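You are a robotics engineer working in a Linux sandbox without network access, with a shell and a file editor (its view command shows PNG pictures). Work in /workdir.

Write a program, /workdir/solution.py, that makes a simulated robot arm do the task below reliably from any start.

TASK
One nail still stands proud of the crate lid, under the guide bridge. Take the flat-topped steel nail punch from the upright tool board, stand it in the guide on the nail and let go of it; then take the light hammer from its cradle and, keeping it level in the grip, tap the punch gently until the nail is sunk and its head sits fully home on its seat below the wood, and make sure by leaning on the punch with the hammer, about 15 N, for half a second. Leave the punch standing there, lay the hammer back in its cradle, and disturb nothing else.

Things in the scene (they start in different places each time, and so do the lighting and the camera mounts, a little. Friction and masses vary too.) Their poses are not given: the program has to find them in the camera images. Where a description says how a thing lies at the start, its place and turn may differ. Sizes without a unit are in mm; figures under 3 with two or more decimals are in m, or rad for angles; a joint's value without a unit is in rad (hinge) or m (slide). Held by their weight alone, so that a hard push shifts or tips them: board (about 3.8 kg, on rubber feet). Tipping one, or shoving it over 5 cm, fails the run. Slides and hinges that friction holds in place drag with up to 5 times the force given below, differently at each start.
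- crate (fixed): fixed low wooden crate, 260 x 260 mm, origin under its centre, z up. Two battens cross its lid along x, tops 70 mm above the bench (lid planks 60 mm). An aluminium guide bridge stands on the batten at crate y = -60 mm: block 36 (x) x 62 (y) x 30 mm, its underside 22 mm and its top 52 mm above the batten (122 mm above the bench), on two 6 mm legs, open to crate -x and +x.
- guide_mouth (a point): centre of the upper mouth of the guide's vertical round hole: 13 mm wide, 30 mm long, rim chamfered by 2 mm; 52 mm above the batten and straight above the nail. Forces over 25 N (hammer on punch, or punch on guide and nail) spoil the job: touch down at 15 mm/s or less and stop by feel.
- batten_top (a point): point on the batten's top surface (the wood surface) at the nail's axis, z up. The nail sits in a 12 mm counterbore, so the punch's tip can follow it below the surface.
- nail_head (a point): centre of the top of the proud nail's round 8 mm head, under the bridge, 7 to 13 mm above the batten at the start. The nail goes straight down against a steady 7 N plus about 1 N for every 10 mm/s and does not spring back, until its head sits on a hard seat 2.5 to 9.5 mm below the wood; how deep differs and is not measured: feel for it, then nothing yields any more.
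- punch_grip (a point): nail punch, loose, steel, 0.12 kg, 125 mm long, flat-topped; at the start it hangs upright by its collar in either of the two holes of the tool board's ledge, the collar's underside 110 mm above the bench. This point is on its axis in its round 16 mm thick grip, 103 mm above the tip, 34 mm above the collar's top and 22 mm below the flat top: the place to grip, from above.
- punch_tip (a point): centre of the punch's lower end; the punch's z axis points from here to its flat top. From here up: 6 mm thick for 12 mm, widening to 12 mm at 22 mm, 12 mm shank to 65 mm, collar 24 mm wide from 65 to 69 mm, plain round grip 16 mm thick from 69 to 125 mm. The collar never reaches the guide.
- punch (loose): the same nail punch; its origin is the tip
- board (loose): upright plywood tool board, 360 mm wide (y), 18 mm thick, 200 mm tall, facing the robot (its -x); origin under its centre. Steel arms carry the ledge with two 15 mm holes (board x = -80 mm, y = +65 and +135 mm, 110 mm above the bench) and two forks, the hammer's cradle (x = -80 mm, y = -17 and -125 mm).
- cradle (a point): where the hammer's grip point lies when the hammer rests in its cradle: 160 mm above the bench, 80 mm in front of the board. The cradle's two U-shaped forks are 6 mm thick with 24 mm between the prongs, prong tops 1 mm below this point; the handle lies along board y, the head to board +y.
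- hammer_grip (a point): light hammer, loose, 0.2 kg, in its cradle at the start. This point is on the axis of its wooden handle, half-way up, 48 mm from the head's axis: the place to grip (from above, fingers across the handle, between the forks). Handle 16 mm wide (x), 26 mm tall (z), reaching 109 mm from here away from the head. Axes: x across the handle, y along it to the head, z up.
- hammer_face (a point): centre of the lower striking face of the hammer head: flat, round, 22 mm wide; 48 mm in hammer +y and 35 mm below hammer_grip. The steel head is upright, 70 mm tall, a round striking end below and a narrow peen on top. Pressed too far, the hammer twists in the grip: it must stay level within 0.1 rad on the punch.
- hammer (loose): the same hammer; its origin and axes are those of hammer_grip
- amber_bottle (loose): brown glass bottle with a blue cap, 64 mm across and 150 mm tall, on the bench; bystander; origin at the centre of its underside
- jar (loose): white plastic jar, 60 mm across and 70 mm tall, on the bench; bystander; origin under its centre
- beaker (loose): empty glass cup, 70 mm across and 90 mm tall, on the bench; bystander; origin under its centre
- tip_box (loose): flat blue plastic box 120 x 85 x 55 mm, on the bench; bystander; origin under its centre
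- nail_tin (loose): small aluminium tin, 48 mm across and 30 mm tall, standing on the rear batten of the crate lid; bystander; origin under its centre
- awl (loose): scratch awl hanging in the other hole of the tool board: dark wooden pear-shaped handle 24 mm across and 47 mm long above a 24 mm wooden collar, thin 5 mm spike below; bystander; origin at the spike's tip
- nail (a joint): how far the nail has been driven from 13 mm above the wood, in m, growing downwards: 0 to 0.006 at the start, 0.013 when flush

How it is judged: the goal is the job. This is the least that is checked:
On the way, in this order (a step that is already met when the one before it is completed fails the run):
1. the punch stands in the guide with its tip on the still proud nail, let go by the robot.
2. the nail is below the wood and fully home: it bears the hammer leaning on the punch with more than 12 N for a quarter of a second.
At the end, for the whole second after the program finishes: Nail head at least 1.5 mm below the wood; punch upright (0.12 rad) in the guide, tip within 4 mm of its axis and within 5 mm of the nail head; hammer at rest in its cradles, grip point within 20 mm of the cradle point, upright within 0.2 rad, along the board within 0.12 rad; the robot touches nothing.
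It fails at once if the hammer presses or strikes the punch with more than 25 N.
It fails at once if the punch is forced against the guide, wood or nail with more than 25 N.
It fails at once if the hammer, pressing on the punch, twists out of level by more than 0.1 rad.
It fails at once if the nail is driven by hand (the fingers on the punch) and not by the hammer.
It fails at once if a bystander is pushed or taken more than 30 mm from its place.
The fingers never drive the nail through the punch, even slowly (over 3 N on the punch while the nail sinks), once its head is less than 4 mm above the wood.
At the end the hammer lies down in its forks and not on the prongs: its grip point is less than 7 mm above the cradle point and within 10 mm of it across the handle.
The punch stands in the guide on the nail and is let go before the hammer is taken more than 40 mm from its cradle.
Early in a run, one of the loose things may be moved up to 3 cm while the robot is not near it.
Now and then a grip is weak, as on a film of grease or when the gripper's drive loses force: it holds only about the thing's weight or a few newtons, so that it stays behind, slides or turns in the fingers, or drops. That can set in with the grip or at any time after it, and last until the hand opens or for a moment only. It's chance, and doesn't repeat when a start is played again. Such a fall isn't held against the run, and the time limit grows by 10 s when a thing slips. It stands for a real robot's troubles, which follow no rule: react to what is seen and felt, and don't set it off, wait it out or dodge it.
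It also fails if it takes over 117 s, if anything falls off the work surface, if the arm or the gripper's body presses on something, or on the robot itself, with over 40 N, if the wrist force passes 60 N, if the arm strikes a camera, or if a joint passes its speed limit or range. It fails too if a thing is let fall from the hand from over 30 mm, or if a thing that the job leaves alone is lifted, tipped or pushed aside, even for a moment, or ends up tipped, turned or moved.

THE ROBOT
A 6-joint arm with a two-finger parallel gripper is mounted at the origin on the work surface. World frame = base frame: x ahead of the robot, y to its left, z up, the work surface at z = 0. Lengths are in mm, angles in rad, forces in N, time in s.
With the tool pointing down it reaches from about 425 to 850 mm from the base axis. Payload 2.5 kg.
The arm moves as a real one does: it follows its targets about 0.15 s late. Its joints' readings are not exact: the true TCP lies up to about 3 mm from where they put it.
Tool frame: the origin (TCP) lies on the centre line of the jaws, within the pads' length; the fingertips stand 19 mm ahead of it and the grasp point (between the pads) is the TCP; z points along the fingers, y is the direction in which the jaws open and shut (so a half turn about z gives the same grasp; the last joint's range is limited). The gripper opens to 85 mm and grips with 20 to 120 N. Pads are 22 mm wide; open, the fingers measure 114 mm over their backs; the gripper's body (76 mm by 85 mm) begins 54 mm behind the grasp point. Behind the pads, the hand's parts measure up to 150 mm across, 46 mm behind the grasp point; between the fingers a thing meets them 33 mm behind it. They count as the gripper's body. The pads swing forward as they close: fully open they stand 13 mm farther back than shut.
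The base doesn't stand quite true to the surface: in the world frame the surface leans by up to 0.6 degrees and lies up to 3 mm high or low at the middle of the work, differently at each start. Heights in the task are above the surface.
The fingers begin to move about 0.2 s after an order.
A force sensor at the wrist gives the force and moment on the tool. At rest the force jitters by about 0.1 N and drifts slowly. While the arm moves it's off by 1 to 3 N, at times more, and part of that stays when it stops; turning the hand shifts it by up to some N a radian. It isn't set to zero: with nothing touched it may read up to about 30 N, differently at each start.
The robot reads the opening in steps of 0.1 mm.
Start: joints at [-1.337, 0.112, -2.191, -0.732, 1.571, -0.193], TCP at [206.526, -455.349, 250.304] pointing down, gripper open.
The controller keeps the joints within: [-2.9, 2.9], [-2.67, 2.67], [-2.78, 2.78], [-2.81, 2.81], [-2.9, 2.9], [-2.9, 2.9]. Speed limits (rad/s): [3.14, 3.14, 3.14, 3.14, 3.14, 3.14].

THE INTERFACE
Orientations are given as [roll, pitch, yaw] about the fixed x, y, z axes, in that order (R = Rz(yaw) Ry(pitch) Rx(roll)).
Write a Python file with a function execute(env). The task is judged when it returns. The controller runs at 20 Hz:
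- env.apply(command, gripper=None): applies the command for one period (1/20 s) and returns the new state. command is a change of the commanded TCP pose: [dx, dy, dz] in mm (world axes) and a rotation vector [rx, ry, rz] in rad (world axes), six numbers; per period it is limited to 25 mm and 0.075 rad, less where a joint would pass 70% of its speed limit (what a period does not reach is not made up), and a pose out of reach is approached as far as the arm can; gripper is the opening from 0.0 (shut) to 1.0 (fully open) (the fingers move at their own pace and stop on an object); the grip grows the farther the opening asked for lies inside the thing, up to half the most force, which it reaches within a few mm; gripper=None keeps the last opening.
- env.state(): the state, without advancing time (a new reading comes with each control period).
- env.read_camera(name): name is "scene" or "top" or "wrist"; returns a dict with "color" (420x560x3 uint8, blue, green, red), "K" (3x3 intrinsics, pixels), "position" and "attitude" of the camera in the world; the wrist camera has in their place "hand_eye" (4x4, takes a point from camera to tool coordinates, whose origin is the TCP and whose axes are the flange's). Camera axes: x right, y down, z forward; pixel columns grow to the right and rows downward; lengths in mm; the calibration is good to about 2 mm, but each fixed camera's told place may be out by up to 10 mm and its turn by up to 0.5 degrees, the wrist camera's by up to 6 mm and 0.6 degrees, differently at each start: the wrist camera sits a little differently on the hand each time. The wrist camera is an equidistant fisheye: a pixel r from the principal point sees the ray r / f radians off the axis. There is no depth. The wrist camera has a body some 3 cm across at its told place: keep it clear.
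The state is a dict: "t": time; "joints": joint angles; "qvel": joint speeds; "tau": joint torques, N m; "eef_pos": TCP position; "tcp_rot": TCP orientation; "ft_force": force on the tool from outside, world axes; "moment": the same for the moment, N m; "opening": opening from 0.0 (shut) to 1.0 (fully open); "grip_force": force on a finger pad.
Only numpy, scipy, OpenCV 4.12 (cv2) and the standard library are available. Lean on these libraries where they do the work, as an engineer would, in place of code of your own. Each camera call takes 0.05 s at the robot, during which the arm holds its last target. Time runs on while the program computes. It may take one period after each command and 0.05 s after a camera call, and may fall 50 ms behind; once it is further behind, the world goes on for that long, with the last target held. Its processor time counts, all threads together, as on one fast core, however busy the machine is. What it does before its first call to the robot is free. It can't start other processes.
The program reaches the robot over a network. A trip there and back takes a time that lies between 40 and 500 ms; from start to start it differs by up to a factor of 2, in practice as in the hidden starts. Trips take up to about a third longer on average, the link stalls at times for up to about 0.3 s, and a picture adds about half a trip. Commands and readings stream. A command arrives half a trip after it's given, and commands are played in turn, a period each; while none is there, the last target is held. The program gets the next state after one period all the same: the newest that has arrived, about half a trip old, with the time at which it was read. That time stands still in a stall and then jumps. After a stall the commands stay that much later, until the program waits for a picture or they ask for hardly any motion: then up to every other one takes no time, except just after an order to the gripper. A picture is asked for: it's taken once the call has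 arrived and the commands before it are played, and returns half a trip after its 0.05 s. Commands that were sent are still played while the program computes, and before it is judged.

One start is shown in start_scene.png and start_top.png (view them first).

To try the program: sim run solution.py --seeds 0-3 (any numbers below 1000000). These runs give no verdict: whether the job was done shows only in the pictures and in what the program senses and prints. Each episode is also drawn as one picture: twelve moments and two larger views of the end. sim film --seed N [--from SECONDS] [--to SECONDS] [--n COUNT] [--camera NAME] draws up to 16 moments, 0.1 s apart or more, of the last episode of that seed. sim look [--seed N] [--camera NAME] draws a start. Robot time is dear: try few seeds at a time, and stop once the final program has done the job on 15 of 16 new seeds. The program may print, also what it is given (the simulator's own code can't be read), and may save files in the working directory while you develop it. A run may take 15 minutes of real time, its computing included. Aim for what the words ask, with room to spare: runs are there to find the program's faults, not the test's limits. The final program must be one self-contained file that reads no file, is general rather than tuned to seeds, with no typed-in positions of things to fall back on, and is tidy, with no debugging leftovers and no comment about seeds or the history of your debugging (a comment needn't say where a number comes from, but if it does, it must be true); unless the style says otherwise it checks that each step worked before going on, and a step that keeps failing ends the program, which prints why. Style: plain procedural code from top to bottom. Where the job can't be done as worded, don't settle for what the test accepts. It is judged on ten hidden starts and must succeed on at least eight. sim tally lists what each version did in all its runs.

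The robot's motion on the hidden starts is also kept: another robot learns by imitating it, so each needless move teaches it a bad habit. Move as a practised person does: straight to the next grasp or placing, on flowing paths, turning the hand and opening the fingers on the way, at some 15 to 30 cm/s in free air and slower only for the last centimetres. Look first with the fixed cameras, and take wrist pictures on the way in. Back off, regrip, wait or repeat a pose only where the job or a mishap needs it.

View /workdir/start_scene.png

View /workdir/start_top.png

```bash
cd /workdir; ls -la; sim --help; sim run --help; sim look --help; sim film --help; nproc; python3 -V
```

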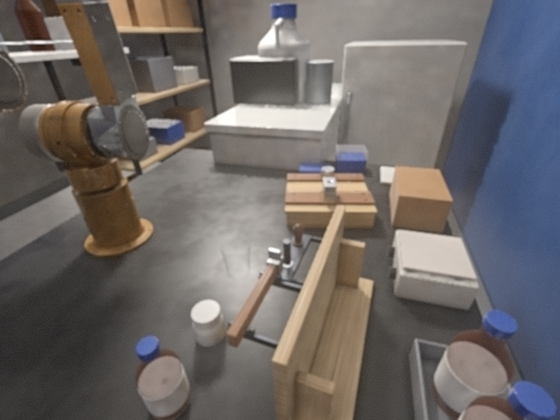

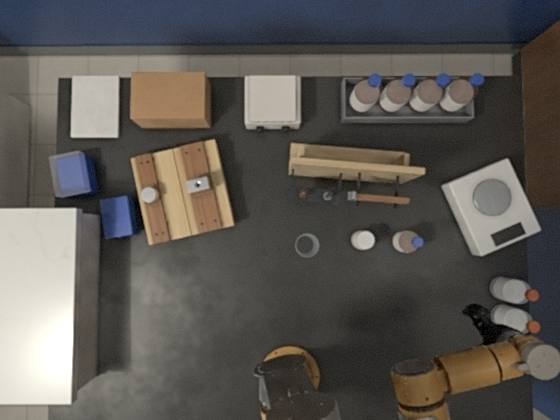

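```text
total 624
drwxr-xr-x  3 agent agent   4096 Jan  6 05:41 .
drwxr-xr-x 23 root  root    4096 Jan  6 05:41 ..
drwxr-xr-x  2 agent agent   4096 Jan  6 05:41 pics
-rw-r--r--  1 agent agent 300566 Jan  1  1970 start_scene.png
-rw-r--r--  1 agent agent 319895 Jan  1  1970 start_top.png
usage: sim [-h] {run,look,film,tally} ...

positional arguments:
  {run,look,film,tally}

options:
  -h, --help            show this help message and exit
usage: sim run [-h] [--seeds SEEDS] [--film] program

positional arguments:
  program

options:
  -h, --help     show this help message and exit
  --seeds SEEDS
  --film
usage: sim look [-h] [--seed SEED] [--camera CAMERA]

options:
  -h, --help       show this help message and exit
  --seed SEED
  --camera CAMERA
usage: sim film [-h] [--seed SEED] [--from START] [--to STOP] [--n N]
                [--camera CAMERA]

options:
  -h, --help       show this help message and exit
  --seed SEED
  --from START
  --to STOP
  --n N
  --camera CAMERA
4
Python 3.13.15
```

```bash
cd /workdir; for s in 0 1 2 3 4 5; do sim look --seed $s; done; sim look --seed 0 --camera wrist;  sim look --seed 0 --camera top; ls -la pics; python3 -c "import numpy,scipy,cv2;print(numpy.__version__,scipy.__version__,cv2.__version__)"; pip list 2>/dev/null
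```

```text
picture: /workdir/pics/look_1.png
picture: /workdir/pics/look_2.png
picture: /workdir/pics/look_3.png
picture: /workdir/pics/look_4.png
picture: /workdir/pics/look_5.png
picture: /workdir/pics/look_6.png
picture: /workdir/pics/look_7.png
picture: /workdir/pics/look_8.png
total 2400
drwxr-xr-x 2 agent agent   4096 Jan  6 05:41 .
drwxr-xr-x 3 agent agent   4096 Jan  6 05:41 ..
-rw-r--r-- 1 agent agent 305561 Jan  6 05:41 look_1.png
-rw-r--r-- 1 agent agent 297164 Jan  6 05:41 look_2.png
-rw-r--r-- 1 agent agent 311893 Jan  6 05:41 look_3.png
-rw-r--r-- 1 agent agent 302452 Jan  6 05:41 look_4.png
-rw-r--r-- 1 agent agent 299012 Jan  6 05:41 look_5.png
-rw-r--r-- 1 agent agent 302943 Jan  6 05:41 look_6.png
-rw-r--r-- 1 agent agent 300123 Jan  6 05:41 look_7.png
-rw-r--r-- 1 agent agent 315282 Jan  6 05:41 look_8.png
2.3.5 1.16.1 4.12.0
```

```bash
cd /workdir; for s in 1 2 3 4 5 6 7 8 9 10 11 12; do sim look --seed $s --camera top; done; python3 -c "
import cv2,numpy as np
I=[cv2.imread(f'pics/look_{i}.png') for i in range(1,21)]
print([i.shape for i in I])
cv2.imwrite('a.png',np.vstack([np.hstack(I[0:3]),np.hstack(I[3:6]),np.hstack([I[6],I[7],I[7]])]))
T=I[8:]
cv2.imwrite('b.png',np.vstack([np.hstack(T[i:i+3]) for i in (0,3,6,9)]))
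"
```

View /workdir/a.png

View /workdir/b.png

```text
picture: /workdir/pics/look_9.png
picture: /workdir/pics/look_10.png
picture: /workdir/pics/look_11.png
picture: /workdir/pics/look_12.png
picture: /workdir/pics/look_13.png
picture: /workdir/pics/look_14.png
picture: /workdir/pics/look_15.png
picture: /workdir/pics/look_16.png
picture: /workdir/pics/look_17.png
picture: /workdir/pics/look_18.png
picture: /workdir/pics/look_19.png
picture: /workdir/pics/look_20.png
[(420, 560, 3), (420, 560, 3), (420, 560, 3), (420, 560, 3), (420, 560, 3), (420, 560, 3), (420, 560, 3), (420, 560, 3), (420, 560, 3), (420, 560, 3), (420, 560, 3), (420, 560, 3), (420, 560, 3), (420, 560, 3), (420, 560, 3), (420, 560, 3), (420, 560, 3), (420, 560, 3), (420, 560, 3), (420, 560, 3)]
```

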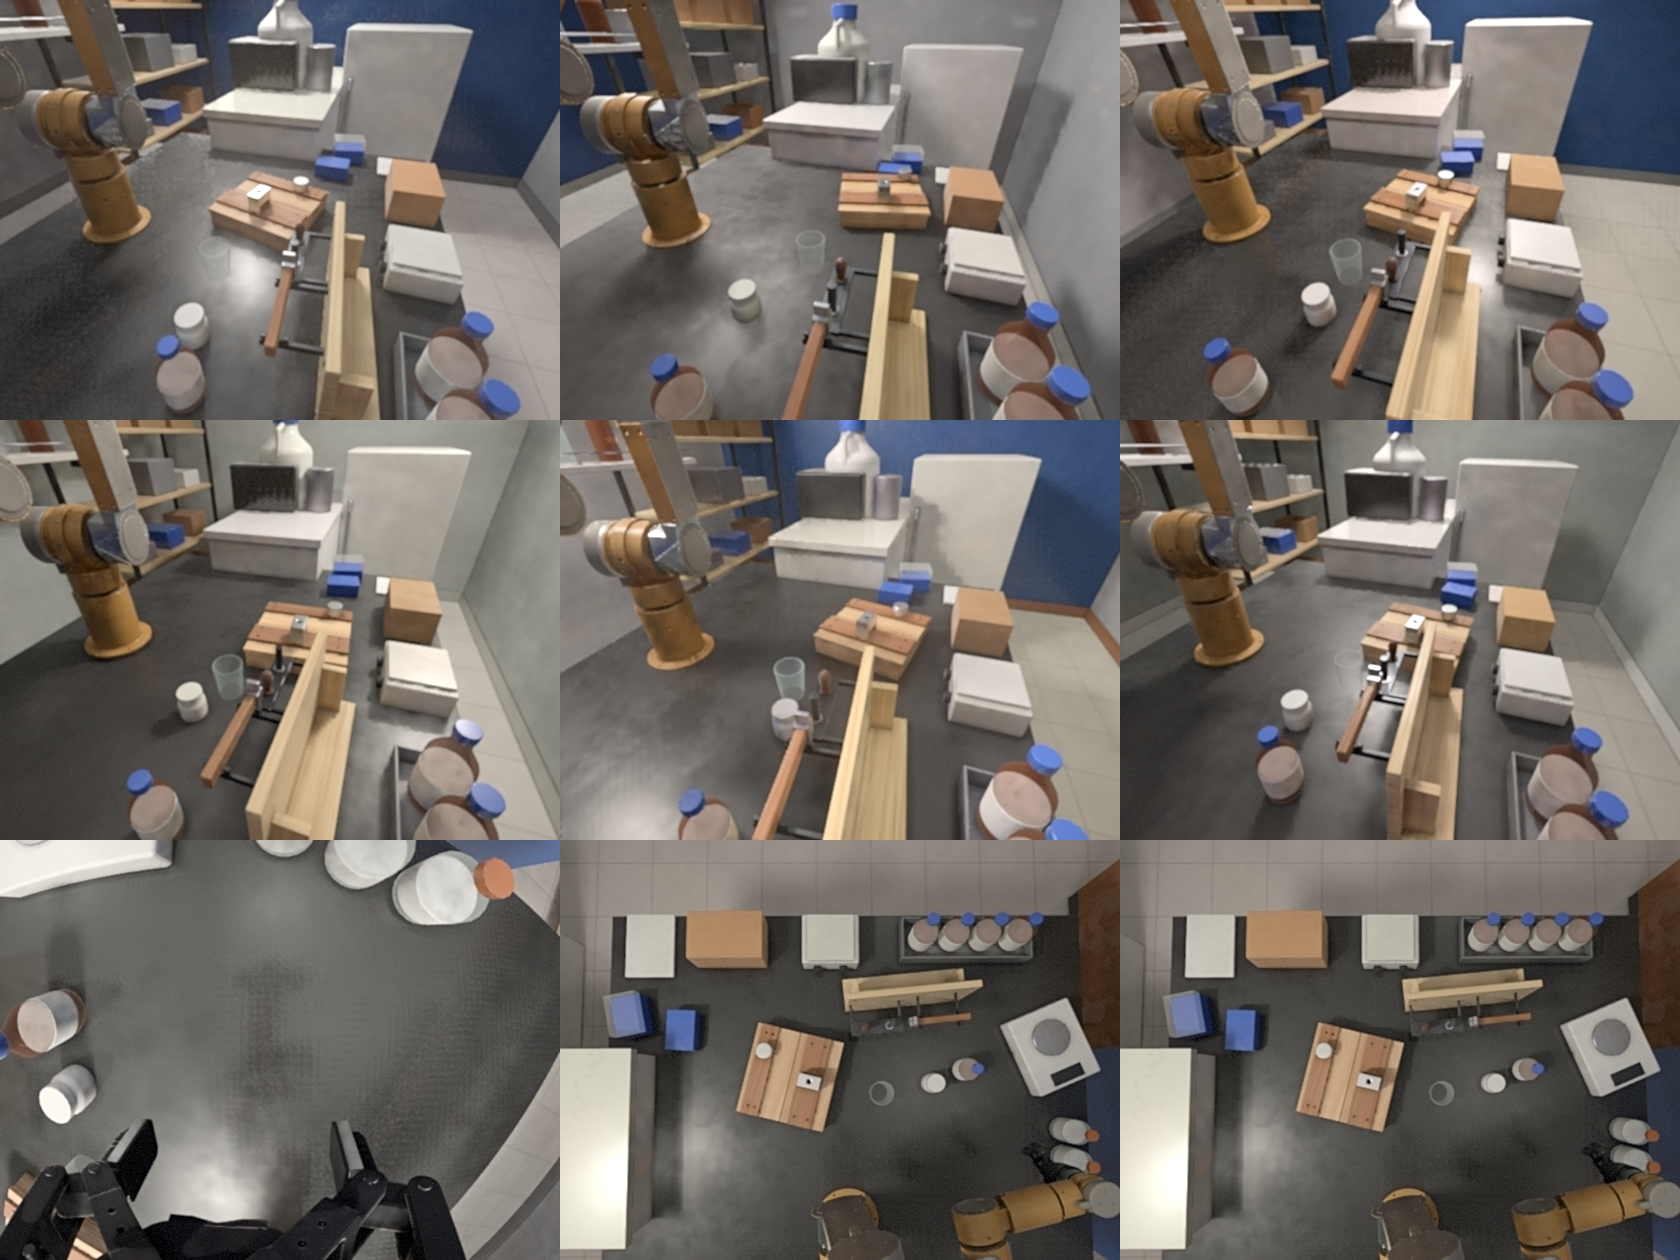

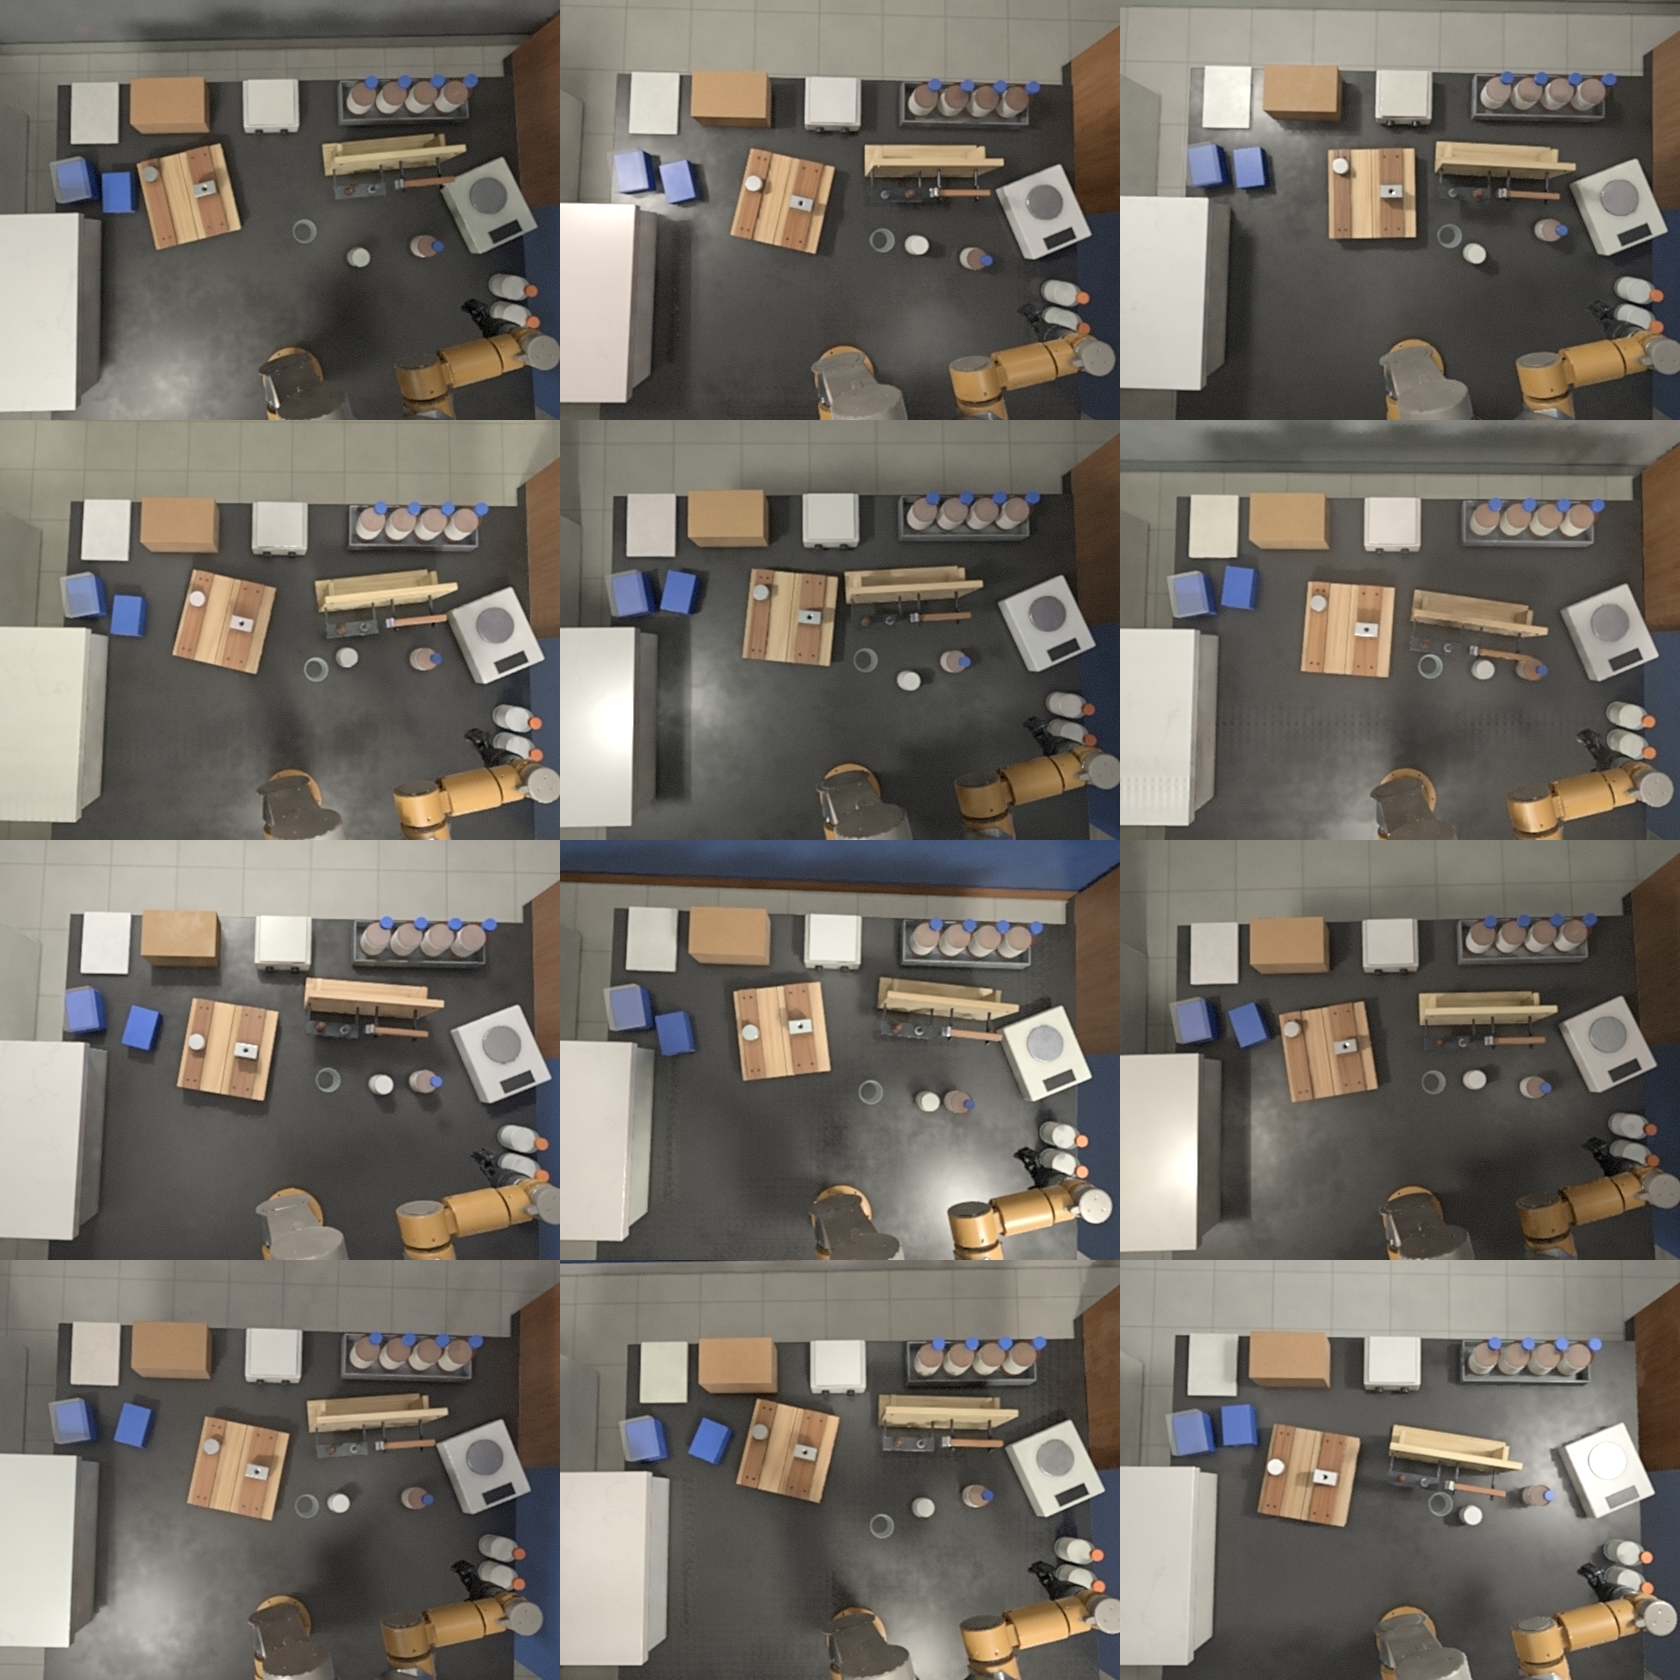

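```bash
cd /workdir; mkdir -p d; cat > probe.py <<'E'
import numpy as np, pickle, time
def execute(env):
    np.set_printoptions(precision=3,suppress=True)
    s=env.state(); print(s)
    D={}
    for n in ('top','scene','wrist'):
        c=env.read_camera(n); D[n]=c
        print(n,{k:v for k,v in c.items() if k!='color'},env.state()['t'])
    pickle.dump(D,open('/workdir/d/p_%d.pkl'%int(abs(D['top']['position'][0])*1000),'wb'))
    for i in range(30):
        s=env.apply([0,0,5 if i<10 else 0,0,0,0]); print(s['t'],s['eef_pos'],s['ft_force'],s['moment'])
E
sim run probe.py --seeds 0; ls d pics
```

```text
seed 0: ran (3.93 s)
  peaks (forces smoothed over 0.04 s; joint_speed as a share of its limit): {'wrist_N': 1.03, 'joint_speed': 0.12}
  printed:
    {'t': 0.0, 'joints': array([-1.337,  0.116, -2.191, -0.727,  1.571, -0.193]), 'qvel': array([ 0.001, -0.   , -0.001, -0.001, -0.002, -0.   ]), 'tau': array([ -0.082, -25.702,  22.337,  -5.821,  -0.003,   0.004]), 'eef_pos': array([ 206.228, -454.061,  246.834]), 'tcp_rot': array([-3.14 ,  0.009, -1.145]), 'ft_force': array([  3.127,   6.046, -10.129]), 'moment': array([ 0.189, -0.013,  0.051]), 'grip_force': 0.0, 'opening': 1.000046838407494}
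    top {'K': array([[399.928,   0.   , 271.784],
           [  0.   , 399.928, 211.353],
           [  0.   ,   0.   ,   1.   ]]), 'position': array([ 439.94 ,   44.064, 1258.332]), 'attitude': array([-3.08 ,  0.004, -1.581])} 0.25
    scene {'K': array([[286.905,   0.   , 280.854],
           [  0.   , 286.905, 211.217],
           [  0.   ,   0.   ,   1.   ]]), 'position': array([ 667.896, -534.172,  541.75 ]), 'attitude': array([-2.175,  0.   ,  0.281])} 0.575
    wrist {'K': array([[325.192,   0.   , 284.113],
           [  0.   , 325.192, 209.357],
           [  0.   ,   0.   ,   1.   ]]), 'hand_eye': array([[  -0.   ,   -0.944,   -0.329,   85.334],
           [   1.   ,   -0.   ,    0.   ,   23.665],
           [  -0.   ,   -0.329,    0.944, -124.843],
           [   0.   ,    0.   ,    0.   ,    1.   ]])} 0.9167
    0.9667 [ 206.239 -454.079  246.858] [  3.091   5.943 -10.11 ] [ 0.188 -0.015  0.052]
    1.0167 [ 206.237 -454.071  246.849] [  3.063   5.961 -10.209] [ 0.184 -0.016  0.047]
    1.0667 [ 206.234 -454.081  246.85 ] [  3.117   6.1   -10.142] [ 0.192 -0.018  0.049]
    1.1167 [ 206.25  -454.079  246.861] [  3.079   6.148 -10.163] [ 0.191 -0.013  0.058]
    1.1583 [ 206.243 -454.073  246.841] [  3.1     6.006 -10.252] [ 0.191 -0.008  0.054]
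    1.2167 [ 206.128 -453.97   247.47 ] [  3.402   6.203 -11.677] [ 0.184 -0.004  0.048]
    1.2667 [ 206.224 -454.024  250.229] [  3.003   6.309 -11.072] [ 0.196 -0.019  0.052]
    1.3167 [ 206.278 -454.438  254.707] [  2.096   6.092 -11.153] [ 0.199 -0.005  0.053]
    1.3667 [ 206.45  -454.935  260.123] [  2.992   7.342 -10.77 ] [ 0.199 -0.01   0.051]
    1.4167 [ 206.548 -455.299  265.372] [  2.853   6.121 -10.681] [ 0.193 -0.011  0.055]
    1.4583 [ 206.483 -455.304  269.219] [  3.036   5.865 -10.796] [ 0.189 -0.006  0.059]
    1.5167 [ 206.509 -455.113  274.6  ] [  3.532   6.849 -10.694] [ 0.207 -0.014  0.053]
    1.5667 [ 206.468 -455.139  279.526] [  2.598   6.131 -10.352] [0.197 0.004 0.053]
    1.6167 [ 206.497 -455.161  284.545] [ 2.919  6.716 -9.956] [ 0.204 -0.016  0.056]
    1.6667 [ 206.495 -455.171  289.549] [  3.601   5.703 -10.3  ] [ 0.2   -0.004  0.051]
    1.7167 [ 206.567 -455.388  294.536] [ 3.351  7.087 -9.937] [ 0.207 -0.002  0.053]
    1.7667 [ 206.721 -455.889  298.315] [ 3.059  6.791 -9.556] [ 0.189 -0.011  0.053]
    1.8167 [ 206.638 -455.803  299.563] [ 3.075  6.021 -9.893] [ 0.19  -0.001  0.054]
    1.8583 [ 206.568 -455.359  299.418] [  3.405   5.762 -10.336] [ 0.197 -0.013  0.055]
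    1.9167 [ 206.437 -454.931  299.004] [  3.315   6.09  -10.416] [ 0.203 -0.007  0.054]
    1.9667 [ 206.429 -454.868  298.997] [  3.294   6.062 -10.488] [ 0.204 -0.011  0.059]
    2.0083 [ 206.443 -454.955  299.161] [  3.338   6.047 -10.366] [ 0.204 -0.011  0.048]
    2.0583 [ 206.472 -455.072  299.436] [  3.215   6.197 -10.315] [ 0.207 -0.01   0.051]
    2.1167 [ 206.502 -455.154  299.665] [  3.052   6.148 -10.279] [ 0.202 -0.008  0.054]
    2.1667 [ 206.495 -455.193  299.792] [  3.03    6.164 -10.53 ] [ 0.202 -0.007  0.05 ]
    2.2167 [ 206.509 -455.213  299.904] [  3.01    6.119 -10.428] [ 0.202 -0.012  0.053]
    2.2667 [ 206.52  -455.234  299.986] [  3.084   6.151 -10.334] [ 0.209 -0.006  0.049]
    2.3167 [ 206.52  -455.268  300.079] [  3.094   6.296 -10.357] [ 0.199 -0.009  0.053]
    2.3667 [ 206.517 -455.271  300.106] [  2.969   6.246 -10.559] [ 0.199 -0.005  0.05 ]
    2.4167 [ 206.541 -455.262  300.145] [  3.096   6.162 -10.603] [ 0.204 -0.006  0.058]
seed 0 drawn, picture: /workdir/pics/film_1_0.png
1 run
d:
p_439939.pkl

pics:
film_1_0.png
look_1.png
look_10.png
look_11.png
look_12.png
look_13.png
look_14.png
look_15.png
look_16.png
look_17.png
look_18.png
look_19.png
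look_2.png
look_20.png
look_3.png
look_4.png
look_5.png
look_6.png
look_7.png
look_8.png
look_9.png
```

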